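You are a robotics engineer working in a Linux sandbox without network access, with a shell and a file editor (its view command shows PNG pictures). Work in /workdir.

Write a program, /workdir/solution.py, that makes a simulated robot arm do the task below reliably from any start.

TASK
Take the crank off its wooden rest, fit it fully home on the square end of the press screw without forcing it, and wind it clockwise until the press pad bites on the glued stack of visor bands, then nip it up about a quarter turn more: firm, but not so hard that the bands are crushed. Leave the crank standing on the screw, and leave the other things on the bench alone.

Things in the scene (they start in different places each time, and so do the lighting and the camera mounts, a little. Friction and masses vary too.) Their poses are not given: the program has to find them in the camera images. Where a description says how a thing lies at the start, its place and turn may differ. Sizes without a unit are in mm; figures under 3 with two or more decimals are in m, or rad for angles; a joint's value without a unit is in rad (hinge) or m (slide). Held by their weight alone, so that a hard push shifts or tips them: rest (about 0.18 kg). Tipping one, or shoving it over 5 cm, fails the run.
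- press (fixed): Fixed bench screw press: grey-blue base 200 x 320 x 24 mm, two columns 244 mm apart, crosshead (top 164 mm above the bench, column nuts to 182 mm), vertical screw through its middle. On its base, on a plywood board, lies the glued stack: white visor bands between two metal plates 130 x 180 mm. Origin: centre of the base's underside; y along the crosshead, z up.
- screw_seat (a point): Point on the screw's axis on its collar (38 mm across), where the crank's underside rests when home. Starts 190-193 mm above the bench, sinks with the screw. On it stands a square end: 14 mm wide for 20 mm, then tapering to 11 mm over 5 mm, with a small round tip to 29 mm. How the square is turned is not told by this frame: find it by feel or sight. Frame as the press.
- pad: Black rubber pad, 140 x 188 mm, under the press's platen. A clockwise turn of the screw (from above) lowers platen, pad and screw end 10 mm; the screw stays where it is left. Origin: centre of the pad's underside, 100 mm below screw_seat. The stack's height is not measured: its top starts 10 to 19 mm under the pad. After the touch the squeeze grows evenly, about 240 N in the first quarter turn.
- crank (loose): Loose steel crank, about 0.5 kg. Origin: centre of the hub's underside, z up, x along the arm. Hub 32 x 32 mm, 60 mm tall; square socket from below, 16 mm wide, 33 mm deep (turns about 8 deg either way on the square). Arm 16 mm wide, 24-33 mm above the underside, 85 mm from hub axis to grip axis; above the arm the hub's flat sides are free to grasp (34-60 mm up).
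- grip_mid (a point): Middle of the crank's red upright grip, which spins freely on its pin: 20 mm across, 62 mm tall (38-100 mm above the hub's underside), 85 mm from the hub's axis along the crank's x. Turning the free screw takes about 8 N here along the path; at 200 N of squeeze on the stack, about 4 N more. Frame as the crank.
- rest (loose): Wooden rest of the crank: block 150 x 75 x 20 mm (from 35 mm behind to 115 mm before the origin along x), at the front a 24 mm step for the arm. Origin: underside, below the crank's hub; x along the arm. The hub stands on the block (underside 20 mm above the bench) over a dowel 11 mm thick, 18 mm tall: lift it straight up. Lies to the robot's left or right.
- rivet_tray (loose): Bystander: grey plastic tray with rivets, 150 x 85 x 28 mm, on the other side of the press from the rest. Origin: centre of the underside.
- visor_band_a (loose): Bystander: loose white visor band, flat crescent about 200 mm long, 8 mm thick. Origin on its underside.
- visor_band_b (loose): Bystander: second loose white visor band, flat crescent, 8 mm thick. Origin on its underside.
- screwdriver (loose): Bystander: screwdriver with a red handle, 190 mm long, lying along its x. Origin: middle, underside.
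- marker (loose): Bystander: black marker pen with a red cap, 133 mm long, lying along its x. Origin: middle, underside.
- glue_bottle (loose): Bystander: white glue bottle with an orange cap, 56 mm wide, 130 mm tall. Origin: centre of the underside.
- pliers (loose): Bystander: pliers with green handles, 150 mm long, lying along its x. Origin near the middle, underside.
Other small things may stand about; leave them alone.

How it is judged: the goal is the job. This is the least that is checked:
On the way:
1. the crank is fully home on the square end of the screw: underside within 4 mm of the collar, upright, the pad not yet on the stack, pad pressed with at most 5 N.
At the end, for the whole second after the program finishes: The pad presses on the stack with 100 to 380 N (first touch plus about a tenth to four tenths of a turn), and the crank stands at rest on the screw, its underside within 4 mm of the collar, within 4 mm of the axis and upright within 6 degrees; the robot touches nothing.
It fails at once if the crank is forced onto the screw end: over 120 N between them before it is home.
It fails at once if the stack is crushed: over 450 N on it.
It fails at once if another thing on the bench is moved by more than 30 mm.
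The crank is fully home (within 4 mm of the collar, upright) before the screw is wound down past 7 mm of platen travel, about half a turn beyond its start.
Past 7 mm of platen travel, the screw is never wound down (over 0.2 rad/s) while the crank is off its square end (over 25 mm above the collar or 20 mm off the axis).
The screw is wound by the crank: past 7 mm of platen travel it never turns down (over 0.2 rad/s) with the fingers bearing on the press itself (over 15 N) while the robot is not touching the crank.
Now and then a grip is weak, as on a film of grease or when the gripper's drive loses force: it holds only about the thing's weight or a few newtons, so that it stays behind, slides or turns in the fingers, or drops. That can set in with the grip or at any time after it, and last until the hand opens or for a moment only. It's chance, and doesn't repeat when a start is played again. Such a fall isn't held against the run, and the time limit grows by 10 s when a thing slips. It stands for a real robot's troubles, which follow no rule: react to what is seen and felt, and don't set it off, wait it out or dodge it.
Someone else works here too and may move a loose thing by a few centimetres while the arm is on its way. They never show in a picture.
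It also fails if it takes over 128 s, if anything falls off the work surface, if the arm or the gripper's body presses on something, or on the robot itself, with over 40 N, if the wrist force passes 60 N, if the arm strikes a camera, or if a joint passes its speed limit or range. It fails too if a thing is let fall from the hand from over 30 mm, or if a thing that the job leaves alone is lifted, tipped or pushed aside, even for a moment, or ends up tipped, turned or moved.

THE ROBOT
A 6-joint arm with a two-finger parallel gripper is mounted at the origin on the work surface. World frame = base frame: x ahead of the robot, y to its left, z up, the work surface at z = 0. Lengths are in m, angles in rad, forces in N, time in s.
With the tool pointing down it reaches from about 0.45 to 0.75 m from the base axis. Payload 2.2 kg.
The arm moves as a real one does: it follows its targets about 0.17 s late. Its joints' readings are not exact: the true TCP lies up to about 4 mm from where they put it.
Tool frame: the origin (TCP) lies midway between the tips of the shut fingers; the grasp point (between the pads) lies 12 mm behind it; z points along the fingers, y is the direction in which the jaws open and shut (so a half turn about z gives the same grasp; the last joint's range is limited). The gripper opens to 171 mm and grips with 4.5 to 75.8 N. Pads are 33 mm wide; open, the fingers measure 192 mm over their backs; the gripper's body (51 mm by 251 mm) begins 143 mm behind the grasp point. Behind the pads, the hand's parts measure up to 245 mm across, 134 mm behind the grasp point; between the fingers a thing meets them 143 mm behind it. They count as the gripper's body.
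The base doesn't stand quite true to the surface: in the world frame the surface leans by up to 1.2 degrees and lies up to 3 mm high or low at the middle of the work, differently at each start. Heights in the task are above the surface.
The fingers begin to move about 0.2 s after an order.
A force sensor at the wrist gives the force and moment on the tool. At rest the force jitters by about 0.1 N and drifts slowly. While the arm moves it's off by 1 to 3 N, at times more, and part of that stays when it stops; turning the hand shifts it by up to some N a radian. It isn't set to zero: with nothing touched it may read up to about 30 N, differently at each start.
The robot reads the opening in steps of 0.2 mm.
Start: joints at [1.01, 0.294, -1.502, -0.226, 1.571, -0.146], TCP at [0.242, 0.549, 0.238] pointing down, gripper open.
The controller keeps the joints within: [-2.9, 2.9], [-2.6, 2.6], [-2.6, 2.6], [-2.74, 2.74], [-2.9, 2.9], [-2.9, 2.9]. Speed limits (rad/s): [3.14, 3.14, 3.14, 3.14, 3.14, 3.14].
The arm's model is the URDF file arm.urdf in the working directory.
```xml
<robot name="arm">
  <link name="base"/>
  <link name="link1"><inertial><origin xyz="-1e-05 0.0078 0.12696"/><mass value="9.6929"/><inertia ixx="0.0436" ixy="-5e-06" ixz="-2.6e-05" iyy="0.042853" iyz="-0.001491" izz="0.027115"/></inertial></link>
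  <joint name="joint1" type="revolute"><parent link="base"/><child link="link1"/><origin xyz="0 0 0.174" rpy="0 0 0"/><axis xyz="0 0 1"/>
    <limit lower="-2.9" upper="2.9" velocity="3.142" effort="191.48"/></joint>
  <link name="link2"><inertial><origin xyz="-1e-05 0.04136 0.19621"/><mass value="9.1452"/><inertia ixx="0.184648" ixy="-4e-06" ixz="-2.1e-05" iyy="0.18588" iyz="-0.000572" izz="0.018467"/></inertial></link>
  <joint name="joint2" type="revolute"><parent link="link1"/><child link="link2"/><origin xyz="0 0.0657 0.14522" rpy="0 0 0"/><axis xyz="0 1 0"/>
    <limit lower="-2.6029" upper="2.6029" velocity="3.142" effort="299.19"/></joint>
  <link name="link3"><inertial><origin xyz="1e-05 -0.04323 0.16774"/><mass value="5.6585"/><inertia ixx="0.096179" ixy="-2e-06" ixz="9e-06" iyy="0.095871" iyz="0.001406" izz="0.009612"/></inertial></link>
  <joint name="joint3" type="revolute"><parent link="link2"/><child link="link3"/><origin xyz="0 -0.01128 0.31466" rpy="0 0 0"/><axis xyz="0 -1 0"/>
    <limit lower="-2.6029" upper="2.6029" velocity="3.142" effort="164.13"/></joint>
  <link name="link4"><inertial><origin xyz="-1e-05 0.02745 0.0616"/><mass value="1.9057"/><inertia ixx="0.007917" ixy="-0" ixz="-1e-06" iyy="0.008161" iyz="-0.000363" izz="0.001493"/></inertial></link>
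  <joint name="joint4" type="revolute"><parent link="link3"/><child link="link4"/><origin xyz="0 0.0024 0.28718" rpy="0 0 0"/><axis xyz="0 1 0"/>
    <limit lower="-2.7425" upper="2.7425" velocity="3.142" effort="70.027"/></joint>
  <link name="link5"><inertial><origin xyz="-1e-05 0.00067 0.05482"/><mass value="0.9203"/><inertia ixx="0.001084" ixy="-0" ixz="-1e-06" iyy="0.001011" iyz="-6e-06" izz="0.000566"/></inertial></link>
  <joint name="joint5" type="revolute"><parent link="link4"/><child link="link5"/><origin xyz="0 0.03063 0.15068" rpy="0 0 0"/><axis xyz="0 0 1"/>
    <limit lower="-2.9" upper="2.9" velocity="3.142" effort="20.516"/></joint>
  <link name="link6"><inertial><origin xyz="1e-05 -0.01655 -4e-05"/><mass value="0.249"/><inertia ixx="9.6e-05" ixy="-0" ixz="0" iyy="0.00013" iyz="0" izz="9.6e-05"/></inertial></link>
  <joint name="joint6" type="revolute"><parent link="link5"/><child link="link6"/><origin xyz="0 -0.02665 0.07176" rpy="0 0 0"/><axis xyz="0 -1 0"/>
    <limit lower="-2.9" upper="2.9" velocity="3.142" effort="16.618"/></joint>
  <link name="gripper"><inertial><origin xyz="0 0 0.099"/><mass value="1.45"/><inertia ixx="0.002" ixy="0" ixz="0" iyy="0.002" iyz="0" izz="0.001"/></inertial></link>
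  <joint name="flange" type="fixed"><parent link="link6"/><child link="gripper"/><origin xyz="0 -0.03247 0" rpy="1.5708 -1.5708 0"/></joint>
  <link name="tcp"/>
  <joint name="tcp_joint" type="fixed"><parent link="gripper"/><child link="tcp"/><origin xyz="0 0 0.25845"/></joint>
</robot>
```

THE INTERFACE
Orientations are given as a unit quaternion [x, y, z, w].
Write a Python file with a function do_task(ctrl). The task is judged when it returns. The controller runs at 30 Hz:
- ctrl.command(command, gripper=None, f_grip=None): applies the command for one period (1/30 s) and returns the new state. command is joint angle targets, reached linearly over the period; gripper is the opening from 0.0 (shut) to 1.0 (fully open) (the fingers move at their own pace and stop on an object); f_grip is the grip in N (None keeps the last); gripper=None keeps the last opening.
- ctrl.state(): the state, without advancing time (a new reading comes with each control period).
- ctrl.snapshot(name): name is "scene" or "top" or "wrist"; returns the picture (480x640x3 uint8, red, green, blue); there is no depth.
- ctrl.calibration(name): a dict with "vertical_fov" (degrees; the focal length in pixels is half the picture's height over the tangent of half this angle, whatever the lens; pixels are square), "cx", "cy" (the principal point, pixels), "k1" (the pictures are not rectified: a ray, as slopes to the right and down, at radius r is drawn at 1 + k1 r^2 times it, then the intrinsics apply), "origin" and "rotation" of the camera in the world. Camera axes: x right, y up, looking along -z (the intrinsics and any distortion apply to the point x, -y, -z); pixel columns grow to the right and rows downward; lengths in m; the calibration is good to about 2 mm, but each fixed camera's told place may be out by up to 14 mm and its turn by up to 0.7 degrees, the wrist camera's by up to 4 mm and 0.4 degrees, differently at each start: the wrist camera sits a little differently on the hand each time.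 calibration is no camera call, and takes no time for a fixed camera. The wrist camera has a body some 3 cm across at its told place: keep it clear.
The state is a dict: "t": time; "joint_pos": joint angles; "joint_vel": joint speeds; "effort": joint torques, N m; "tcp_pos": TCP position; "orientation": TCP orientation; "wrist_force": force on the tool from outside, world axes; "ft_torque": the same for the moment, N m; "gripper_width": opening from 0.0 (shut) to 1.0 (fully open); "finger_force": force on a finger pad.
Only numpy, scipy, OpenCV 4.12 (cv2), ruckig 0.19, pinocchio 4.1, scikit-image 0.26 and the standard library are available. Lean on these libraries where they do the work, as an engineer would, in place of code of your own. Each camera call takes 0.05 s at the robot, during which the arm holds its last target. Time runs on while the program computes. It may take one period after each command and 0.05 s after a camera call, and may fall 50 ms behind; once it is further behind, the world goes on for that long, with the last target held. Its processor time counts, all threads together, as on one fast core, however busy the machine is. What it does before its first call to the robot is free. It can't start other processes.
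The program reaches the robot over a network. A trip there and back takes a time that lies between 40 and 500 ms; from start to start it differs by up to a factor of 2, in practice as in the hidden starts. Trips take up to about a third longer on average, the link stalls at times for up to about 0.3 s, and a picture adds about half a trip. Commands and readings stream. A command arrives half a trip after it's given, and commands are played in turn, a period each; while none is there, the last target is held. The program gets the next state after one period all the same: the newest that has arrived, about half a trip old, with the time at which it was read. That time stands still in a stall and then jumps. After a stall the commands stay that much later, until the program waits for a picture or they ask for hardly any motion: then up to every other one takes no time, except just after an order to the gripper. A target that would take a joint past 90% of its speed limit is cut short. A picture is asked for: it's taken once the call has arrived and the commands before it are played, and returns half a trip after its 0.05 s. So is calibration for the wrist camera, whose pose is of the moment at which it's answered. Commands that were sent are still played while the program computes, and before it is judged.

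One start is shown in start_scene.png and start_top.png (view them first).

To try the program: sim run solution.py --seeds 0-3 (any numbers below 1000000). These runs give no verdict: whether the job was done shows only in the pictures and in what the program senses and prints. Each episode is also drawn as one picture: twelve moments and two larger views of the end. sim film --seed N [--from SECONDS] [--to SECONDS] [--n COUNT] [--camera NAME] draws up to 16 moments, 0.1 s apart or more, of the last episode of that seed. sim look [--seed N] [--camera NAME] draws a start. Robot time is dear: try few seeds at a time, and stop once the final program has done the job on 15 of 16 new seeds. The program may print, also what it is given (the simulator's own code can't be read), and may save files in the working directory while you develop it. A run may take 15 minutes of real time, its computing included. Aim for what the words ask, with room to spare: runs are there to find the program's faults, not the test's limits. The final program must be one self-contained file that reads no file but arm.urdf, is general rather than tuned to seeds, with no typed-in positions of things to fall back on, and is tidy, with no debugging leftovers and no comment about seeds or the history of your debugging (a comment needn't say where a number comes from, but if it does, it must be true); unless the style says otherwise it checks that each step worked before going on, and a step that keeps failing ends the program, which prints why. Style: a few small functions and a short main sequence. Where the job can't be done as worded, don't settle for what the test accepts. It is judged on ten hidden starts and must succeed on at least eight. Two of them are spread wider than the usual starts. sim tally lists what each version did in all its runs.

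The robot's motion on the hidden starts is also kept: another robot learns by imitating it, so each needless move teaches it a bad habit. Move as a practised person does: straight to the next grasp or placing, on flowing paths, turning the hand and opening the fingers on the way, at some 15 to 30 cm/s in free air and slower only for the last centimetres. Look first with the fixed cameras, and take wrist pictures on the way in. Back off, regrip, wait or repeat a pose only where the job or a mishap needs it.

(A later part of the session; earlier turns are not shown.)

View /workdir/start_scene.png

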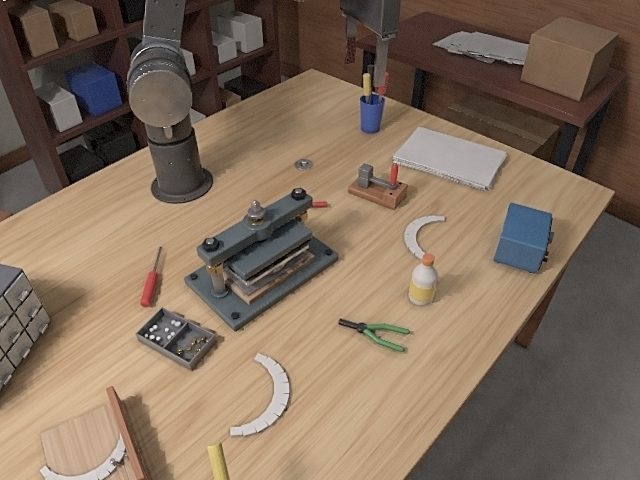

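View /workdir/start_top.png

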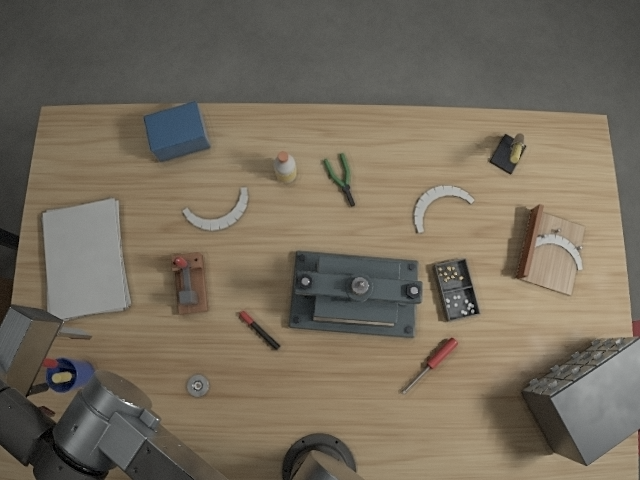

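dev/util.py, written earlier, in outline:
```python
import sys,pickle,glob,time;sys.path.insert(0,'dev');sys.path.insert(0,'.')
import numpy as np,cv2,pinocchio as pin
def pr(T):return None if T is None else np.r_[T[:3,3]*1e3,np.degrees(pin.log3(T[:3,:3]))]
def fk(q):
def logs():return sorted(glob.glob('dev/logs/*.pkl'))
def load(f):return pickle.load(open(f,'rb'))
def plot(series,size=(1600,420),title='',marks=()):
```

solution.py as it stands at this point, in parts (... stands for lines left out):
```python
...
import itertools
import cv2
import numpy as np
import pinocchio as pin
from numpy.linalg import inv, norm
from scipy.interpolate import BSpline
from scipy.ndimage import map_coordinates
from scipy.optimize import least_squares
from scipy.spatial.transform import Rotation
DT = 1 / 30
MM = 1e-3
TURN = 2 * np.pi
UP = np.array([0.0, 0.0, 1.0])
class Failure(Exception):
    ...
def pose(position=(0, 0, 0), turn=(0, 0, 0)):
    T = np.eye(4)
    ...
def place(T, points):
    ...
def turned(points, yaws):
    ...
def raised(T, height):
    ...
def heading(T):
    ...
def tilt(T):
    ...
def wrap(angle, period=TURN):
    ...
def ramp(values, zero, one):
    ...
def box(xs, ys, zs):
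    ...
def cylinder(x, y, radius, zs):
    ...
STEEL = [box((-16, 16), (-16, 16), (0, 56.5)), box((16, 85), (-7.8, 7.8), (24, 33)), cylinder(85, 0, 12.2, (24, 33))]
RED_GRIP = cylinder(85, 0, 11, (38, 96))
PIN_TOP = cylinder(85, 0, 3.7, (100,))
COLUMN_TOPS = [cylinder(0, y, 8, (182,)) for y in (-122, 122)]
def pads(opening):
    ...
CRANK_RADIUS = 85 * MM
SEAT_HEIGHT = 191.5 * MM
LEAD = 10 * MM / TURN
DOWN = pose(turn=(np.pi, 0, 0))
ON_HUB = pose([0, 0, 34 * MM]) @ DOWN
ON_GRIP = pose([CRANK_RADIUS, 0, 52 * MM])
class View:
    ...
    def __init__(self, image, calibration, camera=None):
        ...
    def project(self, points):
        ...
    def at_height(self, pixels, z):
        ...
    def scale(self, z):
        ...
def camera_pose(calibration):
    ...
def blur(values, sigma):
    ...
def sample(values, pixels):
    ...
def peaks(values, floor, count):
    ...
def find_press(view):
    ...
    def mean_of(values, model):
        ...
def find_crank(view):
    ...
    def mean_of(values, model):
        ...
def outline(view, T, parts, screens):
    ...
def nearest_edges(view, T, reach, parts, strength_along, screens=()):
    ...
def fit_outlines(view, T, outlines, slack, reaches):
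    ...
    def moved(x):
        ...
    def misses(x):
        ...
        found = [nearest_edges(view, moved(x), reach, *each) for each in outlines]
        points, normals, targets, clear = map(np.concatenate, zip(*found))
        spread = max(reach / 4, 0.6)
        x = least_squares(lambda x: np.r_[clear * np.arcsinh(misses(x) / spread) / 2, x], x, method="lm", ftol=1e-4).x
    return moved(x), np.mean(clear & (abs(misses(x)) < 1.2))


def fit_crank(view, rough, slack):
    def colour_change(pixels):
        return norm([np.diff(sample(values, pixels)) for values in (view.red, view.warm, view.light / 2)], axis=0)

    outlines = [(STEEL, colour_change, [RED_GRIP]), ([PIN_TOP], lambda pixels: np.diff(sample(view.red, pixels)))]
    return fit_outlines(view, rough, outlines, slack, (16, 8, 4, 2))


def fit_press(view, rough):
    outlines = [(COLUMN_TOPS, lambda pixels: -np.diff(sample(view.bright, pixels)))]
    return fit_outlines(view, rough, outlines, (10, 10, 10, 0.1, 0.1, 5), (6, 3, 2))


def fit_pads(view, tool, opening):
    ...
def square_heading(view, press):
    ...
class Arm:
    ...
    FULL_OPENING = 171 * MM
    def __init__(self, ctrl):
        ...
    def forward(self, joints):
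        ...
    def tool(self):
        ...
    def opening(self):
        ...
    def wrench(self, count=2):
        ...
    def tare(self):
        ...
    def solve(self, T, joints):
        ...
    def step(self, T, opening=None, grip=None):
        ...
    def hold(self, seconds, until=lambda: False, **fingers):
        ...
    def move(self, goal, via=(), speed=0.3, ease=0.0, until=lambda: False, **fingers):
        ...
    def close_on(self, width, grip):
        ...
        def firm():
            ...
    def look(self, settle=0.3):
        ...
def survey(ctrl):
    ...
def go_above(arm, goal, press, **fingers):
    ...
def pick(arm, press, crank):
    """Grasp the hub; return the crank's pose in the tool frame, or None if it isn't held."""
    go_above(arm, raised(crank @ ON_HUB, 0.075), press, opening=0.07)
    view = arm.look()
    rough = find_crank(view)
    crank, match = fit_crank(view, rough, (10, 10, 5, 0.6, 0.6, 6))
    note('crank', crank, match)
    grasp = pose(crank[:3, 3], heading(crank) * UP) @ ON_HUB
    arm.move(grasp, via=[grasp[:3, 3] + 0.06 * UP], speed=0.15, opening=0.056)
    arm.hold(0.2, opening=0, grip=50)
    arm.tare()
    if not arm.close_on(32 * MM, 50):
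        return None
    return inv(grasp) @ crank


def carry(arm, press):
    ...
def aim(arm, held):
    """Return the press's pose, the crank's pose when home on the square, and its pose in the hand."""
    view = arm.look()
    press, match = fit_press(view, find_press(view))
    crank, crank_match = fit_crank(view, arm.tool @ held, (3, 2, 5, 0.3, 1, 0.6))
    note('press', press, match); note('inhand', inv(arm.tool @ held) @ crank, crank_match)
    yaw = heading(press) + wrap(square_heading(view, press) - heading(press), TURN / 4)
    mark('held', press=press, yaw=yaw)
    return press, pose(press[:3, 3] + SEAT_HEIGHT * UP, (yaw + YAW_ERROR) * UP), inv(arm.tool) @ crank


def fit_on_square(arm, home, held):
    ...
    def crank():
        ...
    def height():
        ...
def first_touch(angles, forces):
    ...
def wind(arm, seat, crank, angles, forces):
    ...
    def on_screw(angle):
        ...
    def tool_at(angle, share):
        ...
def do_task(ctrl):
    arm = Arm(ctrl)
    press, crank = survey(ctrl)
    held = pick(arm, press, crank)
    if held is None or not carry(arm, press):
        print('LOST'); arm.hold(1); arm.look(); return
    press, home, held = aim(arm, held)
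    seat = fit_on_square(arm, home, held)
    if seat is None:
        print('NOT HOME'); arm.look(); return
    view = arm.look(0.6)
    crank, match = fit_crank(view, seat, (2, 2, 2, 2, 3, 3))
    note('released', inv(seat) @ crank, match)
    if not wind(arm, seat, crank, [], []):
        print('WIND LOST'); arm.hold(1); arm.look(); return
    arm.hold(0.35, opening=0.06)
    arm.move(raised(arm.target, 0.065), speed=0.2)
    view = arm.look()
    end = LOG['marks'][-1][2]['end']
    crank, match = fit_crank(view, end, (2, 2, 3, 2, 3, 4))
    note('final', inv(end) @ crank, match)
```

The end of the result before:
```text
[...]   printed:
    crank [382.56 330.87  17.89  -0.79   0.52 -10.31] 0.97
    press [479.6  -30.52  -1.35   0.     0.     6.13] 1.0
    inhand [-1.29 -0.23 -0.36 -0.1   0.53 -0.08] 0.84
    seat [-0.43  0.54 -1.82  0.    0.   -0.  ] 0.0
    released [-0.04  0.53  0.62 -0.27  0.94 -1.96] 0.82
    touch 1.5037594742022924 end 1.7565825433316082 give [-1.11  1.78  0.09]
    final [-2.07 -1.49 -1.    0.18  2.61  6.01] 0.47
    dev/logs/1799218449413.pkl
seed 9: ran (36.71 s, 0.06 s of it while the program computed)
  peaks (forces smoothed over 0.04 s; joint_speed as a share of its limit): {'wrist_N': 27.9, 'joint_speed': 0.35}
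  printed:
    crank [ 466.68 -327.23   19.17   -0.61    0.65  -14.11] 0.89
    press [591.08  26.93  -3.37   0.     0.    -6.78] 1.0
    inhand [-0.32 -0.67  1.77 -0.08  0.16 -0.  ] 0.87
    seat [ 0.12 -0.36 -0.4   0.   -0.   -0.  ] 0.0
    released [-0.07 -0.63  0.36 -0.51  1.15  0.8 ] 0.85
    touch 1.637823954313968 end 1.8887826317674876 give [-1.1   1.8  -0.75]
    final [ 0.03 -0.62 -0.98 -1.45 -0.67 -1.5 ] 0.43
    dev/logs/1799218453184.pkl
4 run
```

```bash
cd /workdir; cat > dev/show.py <<'E'
from util import *
import solution as S_
from solution import *
n=int(sys.argv[1]);rows=[];pl=[]
for fn in logs()[-n:] if len(sys.argv)<3 else [f for f in logs() if any(a in f for a in sys.argv[2:])]:
    d=load(fn);sh=[s for s in d['shots'] if s[0]=='wrist']
    row=[cv2.resize(s[1][20:440,130:430,::-1],None,fx=1.3,fy=1.3,interpolation=cv2.INTER_CUBIC) for s in sh[:5]];row+=[row[0]*0]*(5-len(row));rows.append(np.hstack(row))
    S=[s[3] for s in d['steps']];mk={n:(i,k) for n,i,k in d['marks']}
    t=np.array([s['t'] for s in S]);F=np.array([s['wrist_force'] for s in S]);Mo=np.array([s['ft_torque'] for s in S]);P=np.array([s['tcp_pos'] for s in S]);ff=np.array([s['finger_force'] for s in S]);W=np.array([s['gripper_width'] for s in S])*171
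    w,k=mk.get('wind',(len(S),None));c=mk['carry'][0]-15 if 'carry' in mk else 0
    A=plot([(t[c:w],F[c:w,j]-F[c,j]) for j in range(3)]+[(t[c:w],(Mo[c:w,2]-Mo[c,2])*50),(t[c:w],ff[c:w]/5),(t[c:w],W[c:w]/5),(t[c:w],P[c:w,2]*100)],(1000,400),fn+' Fx Fy Fz Mz*50 ff/5 w/5 z(cm)',[t[min(i,len(t)-1)] for n_,i,_ in d['marks'] if c<=i<w])
    B=A*0
    if k:
        e=mk['wound'][0] if 'wound' in mk else len(S)
        r=P[w:e,:2]-k['seat'][:2,3];a=np.unwrap(np.arctan2(r[:,1],r[:,0]));G=F[w:e]-k['zero'];tu=(heading(k['seat'])-a)/2/np.pi
        B=plot([(tu,-G[:,0]*np.sin(a)+G[:,1]*np.cos(a)),(tu,G[:,0]*np.cos(a)+G[:,1]*np.sin(a)),(tu,G[:,2])],(1000,400),'tan rad z',[mk['wound'][1]['touch']/TURN] if 'wound' in mk else [])
    pl.append(np.hstack([A,B]))
cv2.imwrite('z.png',np.vstack(pl));cv2.imwrite('z2.png',np.vstack(rows))
E
python dev/show.py 4
```

View /workdir/z.png

View /workdir/z2.png

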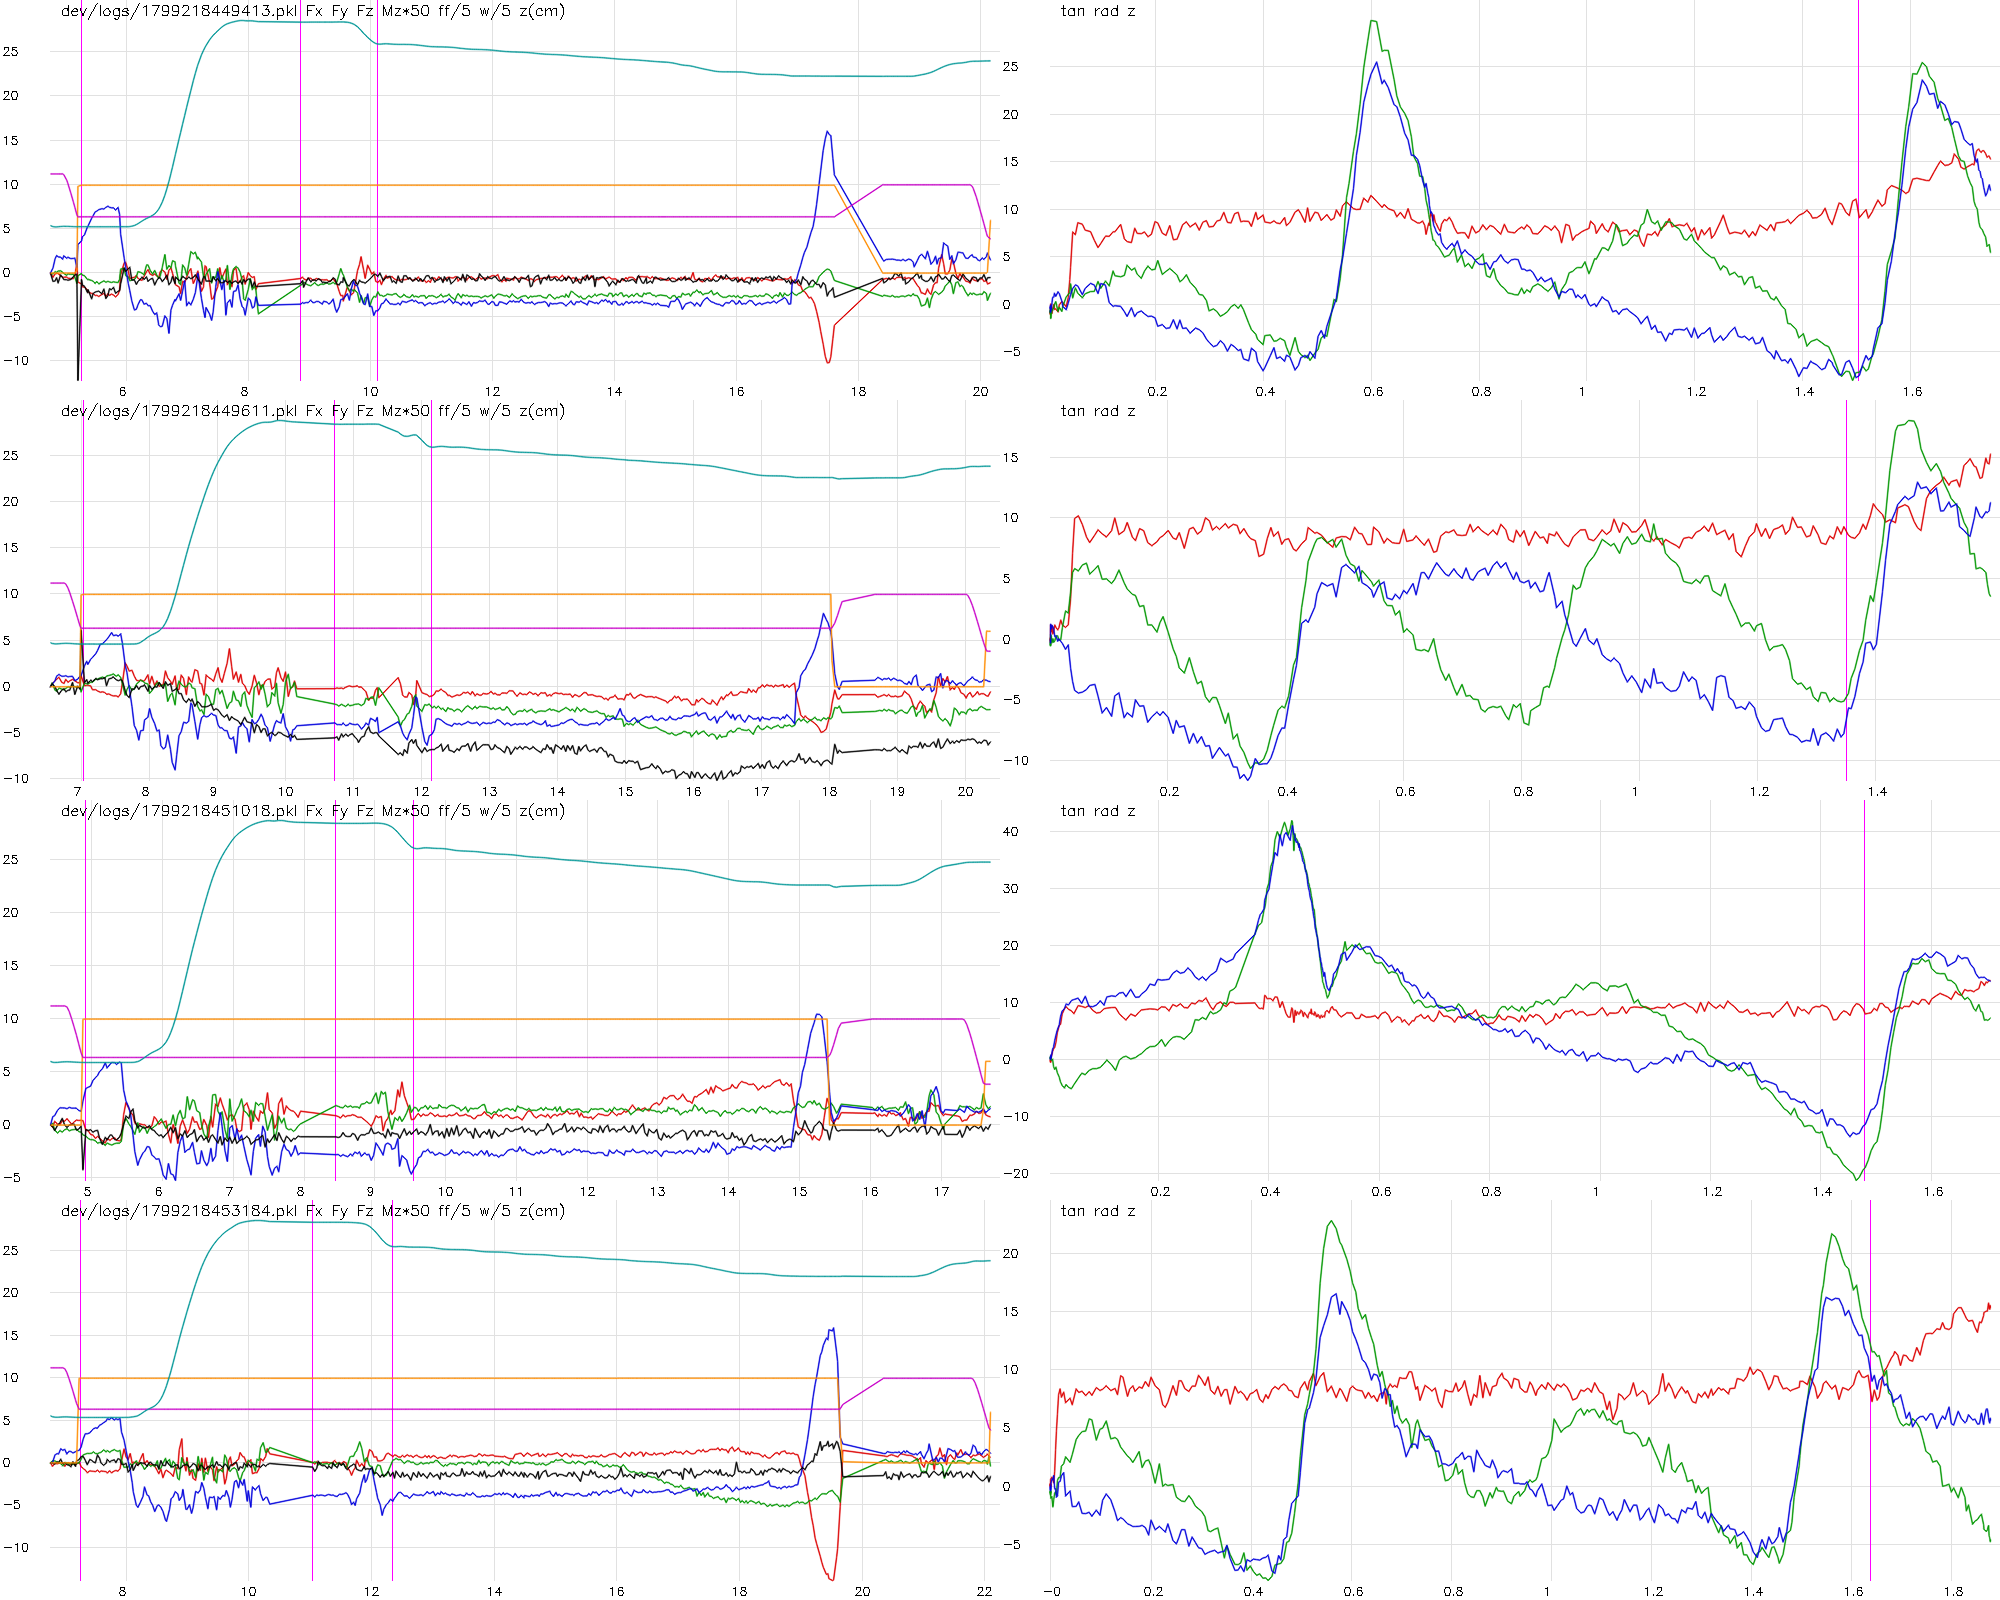

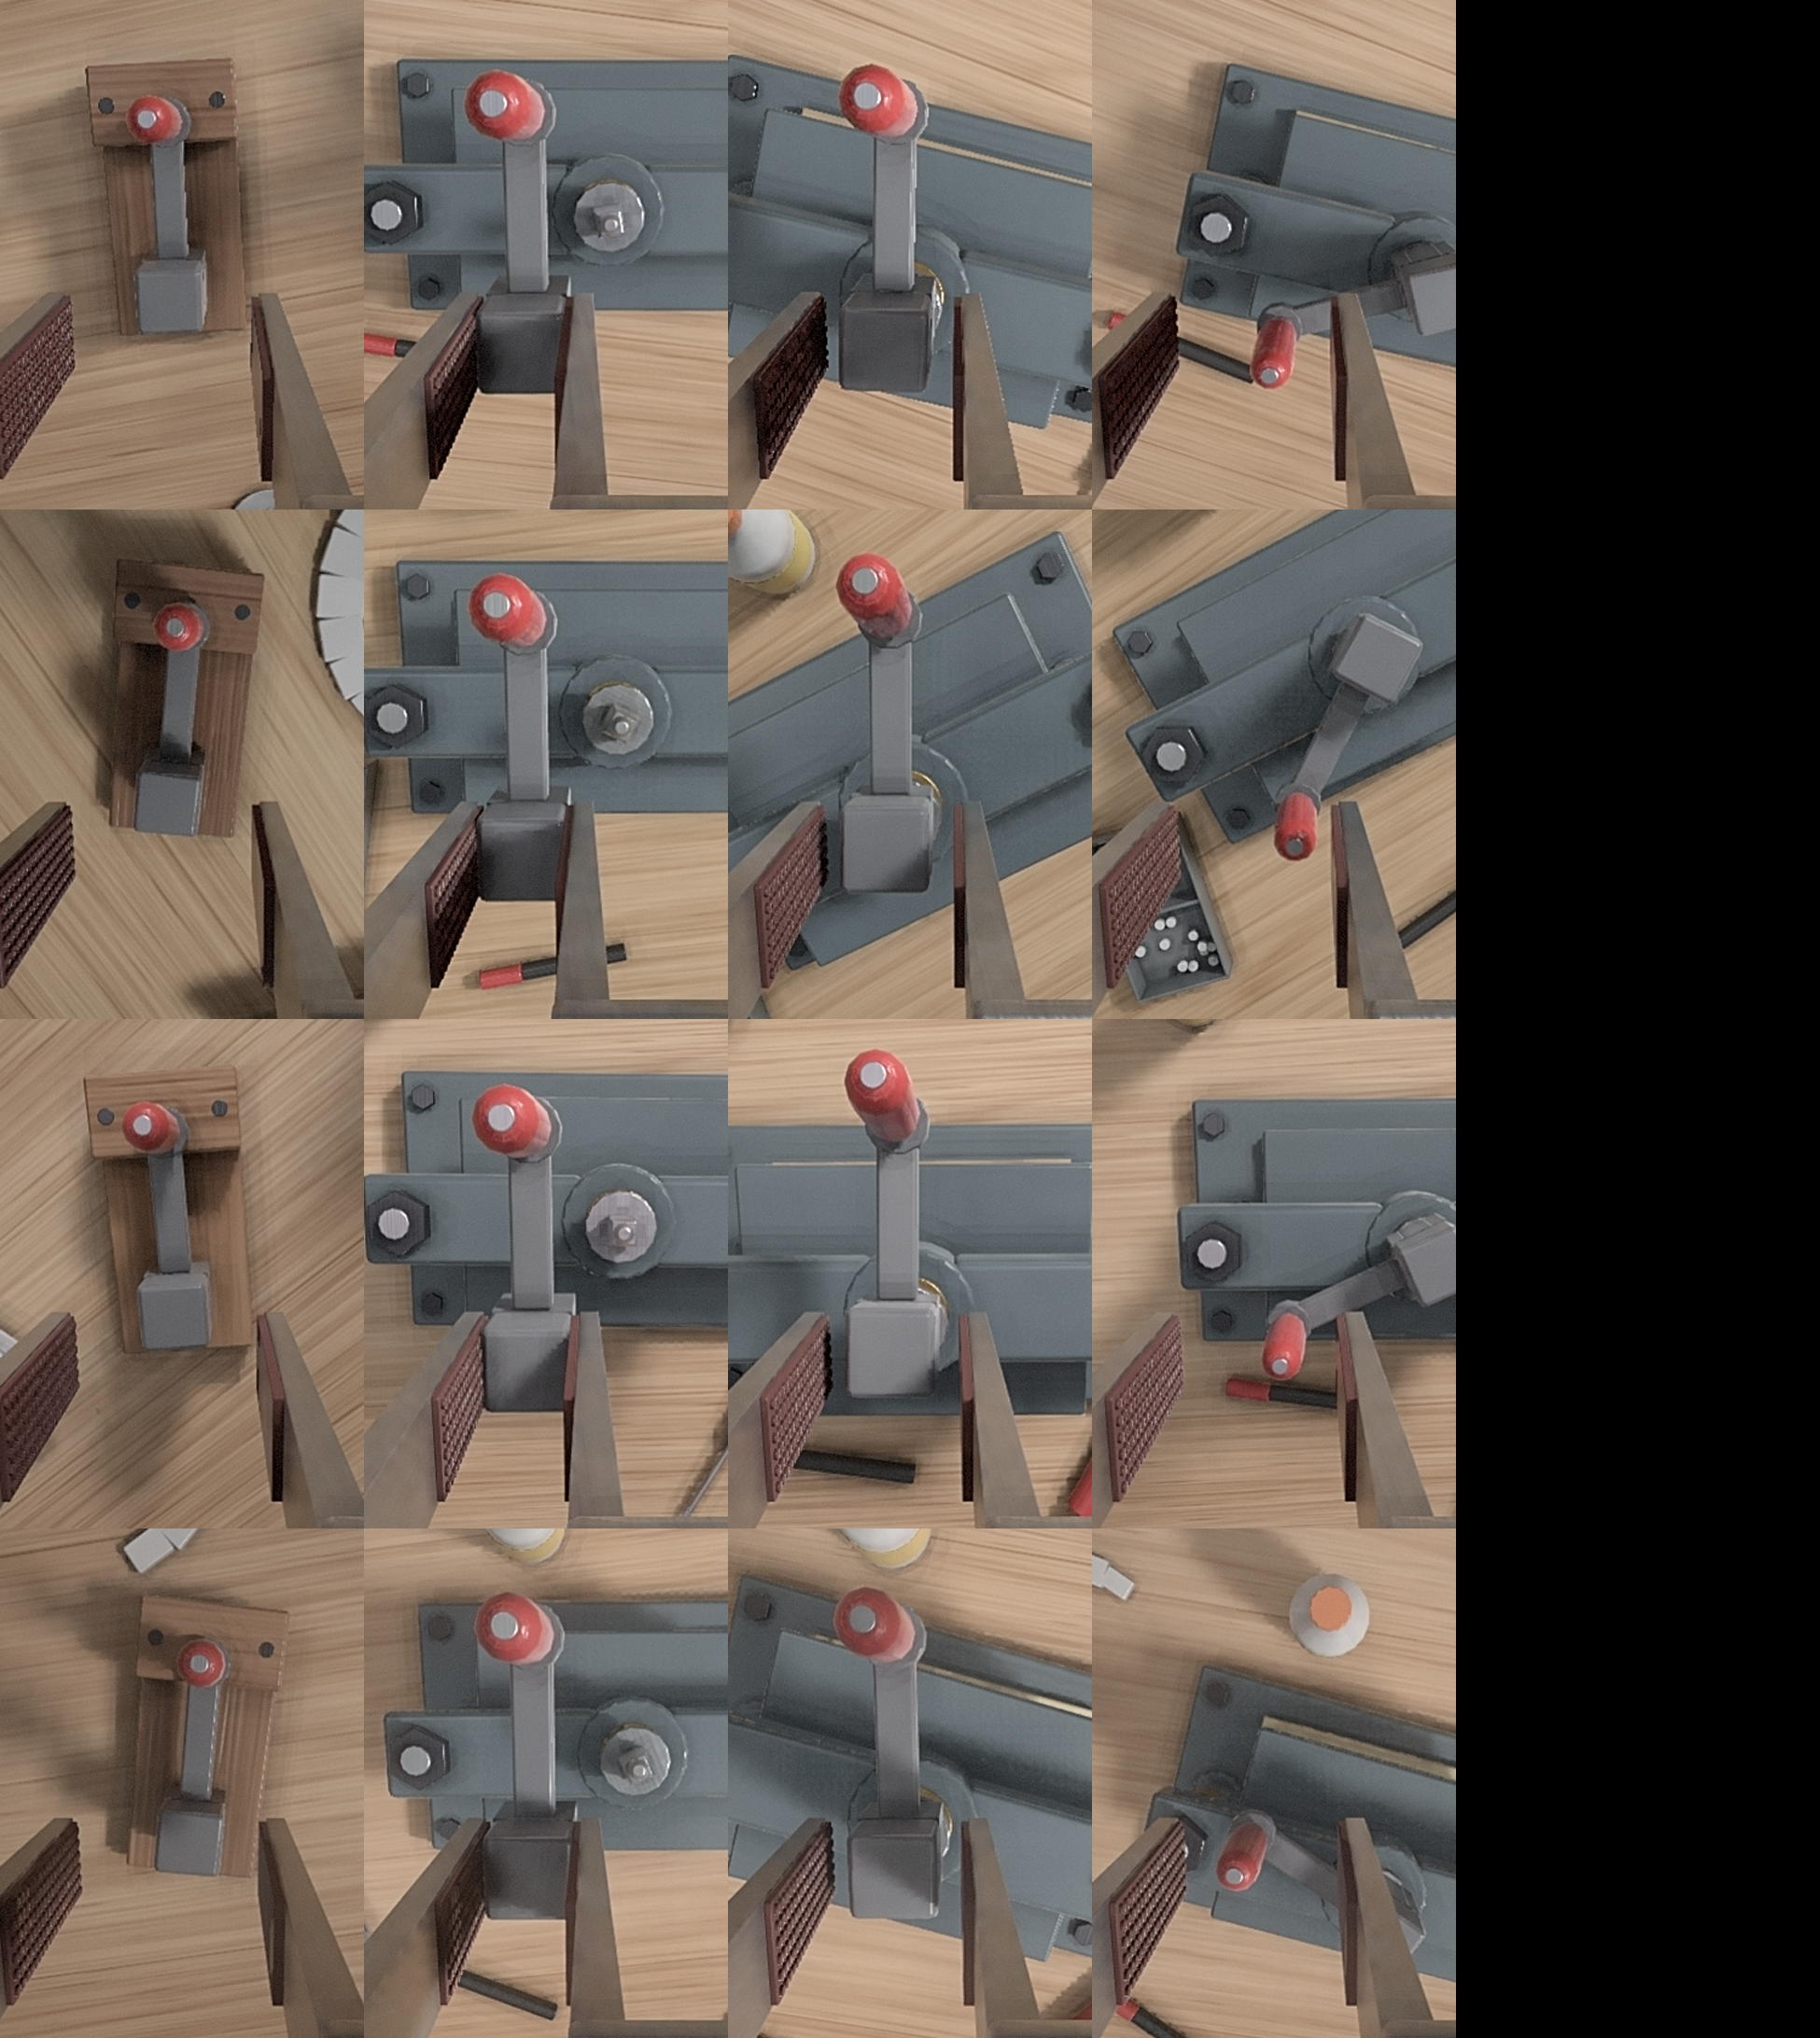

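```bash
cd /workdir; python - <<'E'
s=open('solution.py').read()
a=s.index('def fit_crank');b=s.index('def fit_press')
s=s[:a]+'''def fit_crank(view, guesses, slack):
    """Fit the crank from the guess that best puts the grey pin top in the middle of the red grip."""
    def redness(model):
        return sample(view.red, view.project(np.array([place(T, model) for T in guesses]))).mean(-1)

    def colour_change(pixels):
        return norm([np.diff(sample(values, pixels)) for values in (view.red, view.warm, view.light / 2)], axis=0)

    rough = guesses[np.argmax(redness(cylinder(85, 0, 6.5, (97,))) - redness(cylinder(85, 0, 2, (100,))) / 2)]
    outlines = [(STEEL, colour_change, [RED_GRIP]), ([PIN_TOP], lambda pixels: np.diff(sample(view.red, pixels)))]
    return fit_outlines(view, rough, outlines, slack, (10, 5, 3, 2) if len(guesses) == 1 else (5, 3, 2))


def sagging(crank, yaws=range(-4, 5)):
    """Poses that the crank may take in the play of its socket."""
    return [crank @ pose([0, 0, 0.0003 * sag], np.radians(yaw) * UP) @ pose([-0.0002 * sag, 0, 0], (0, np.radians(sag), 0))
            for sag in range(8) for yaw in yaws]


'''+s[b:]
s=s.replace("fit_crank(view, rough, (10","fit_crank(view, [rough], (10")
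s=s.replace("fit_crank(view, arm.tool @ held, (3, 2, 5, 0.3, 1, 0.6))","fit_crank(view, [arm.tool @ held @ pose([x * MM, y * MM, 0]) for x in range(-3, 4) for y in (-1, 0, 1)], (2, 1, 3, 0.1, 0.2, 0.3))")
s=s.replace("fit_crank(view, seat, (2, 2, 2, 2, 3, 3))","fit_crank(view, sagging(seat), (0.5, 0.5, 0.5, 0.5, 1, 1))")
open('solution.py','w').write(s)
E
cat > dev/t14.py <<'E'
from util import *
from solution import *
rows=[]
for fn in logs()[-4:]:
    d=load(fn);mk={n:(i,k) for n,i,k in d['marks']}
    cal=d['cal']['wrist'];M=inv(fk(d['steps'][0][3]['joint_pos']))@camera_pose(cal);sh=[s for s in d['shots'] if s[0]=='wrist'];row=[]
    for i in range(3):
        T=fk(sh[i][2]['joint_pos']);V=View(sh[i][1],cal,T@M)
        if i==0:
            F,q=fit_pads(V,T,sh[0][2]['gripper_width']*.171);M=inv(F)@V.camera;V.camera=T@M
            C,q=fit_crank(V,[find_crank(V)],(10,10,5,.6,.6,6));held=inv(pose(C[:3,3],heading(C)*UP)@ON_HUB)@C;print(pr(C),q)
        if i==1:
            C,q=fit_crank(V,[T @ held @ pose([x * MM, y * MM, 0]) for x in range(-3, 4) for y in (-1, 0, 1)], (2, 1, 3, 0.1, 0.2, 0.3));print('  hand',pr(inv(T@held)@C),q)
        if i==2:
            seat=mk['wind'][1]['seat'];C,q=fit_crank(V,sagging(seat),(.5,.5,.5,.5,1,1));print('  rel',pr(inv(seat)@C),q)
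        if i:
            big=cv2.resize(np.clip(sh[i][1][...,::-1]*1.3,0,255).astype(np.uint8),None,fx=3,fy=3,interpolation=cv2.INTER_CUBIC)
            for P,scr in ((STEEL,[RED_GRIP]),([PIN_TOP],[])):
                for p in V.project(place(C,outline(V,C,P,scr)[0])):cv2.circle(big,tuple(np.int32((p+.5)*3)),1,(0,255,0),-1)
            row.append(big[100:1100,620:1020])
    rows.append(np.hstack(row))
cv2.imwrite('z.png',np.vstack([np.hstack(rows[:2]),np.hstack(rows[2:])]))
E
python dev/t14.py
```

View /workdir/z.png

```text
[382.55 330.88  17.85  -0.81   0.53 -10.33] 0.9714285714285714
  hand [-0.85 -0.34  0.13 -0.01  0.21  0.  ] 0.8022598870056498
  rel [-0.11  0.51  0.49 -0.28  1.   -1.94] 0.8125
[ 554.51 -347.41   11.55    0.42   -0.62   51.21] 0.9424460431654677
  hand [ 2.25 -0.33  3.95 -0.07  0.21 -0.25] 0.6871508379888268
  rel [-0.13 -0.56  0.73  0.63  4.45  0.15] 0.8426966292134831
[399.13 408.07  24.51  -0.46   0.61 -35.19] 0.9716312056737588
  hand [-0.31 -0.85  0.37  0.    0.24  0.43] 0.95
  rel [-1.07 -0.31  1.59  0.29  7.79 -0.11] 0.8361581920903954
[ 466.84 -327.28   19.56   -0.66    0.59  -14.16] 0.9078014184397163
  hand [-0.18 -0.67  1.87 -0.01  0.11 -0.  ] 0.8770949720670391
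  rel [-0.1  -0.58  0.32 -0.47  1.16  0.8 ] 0.8379888268156425
```

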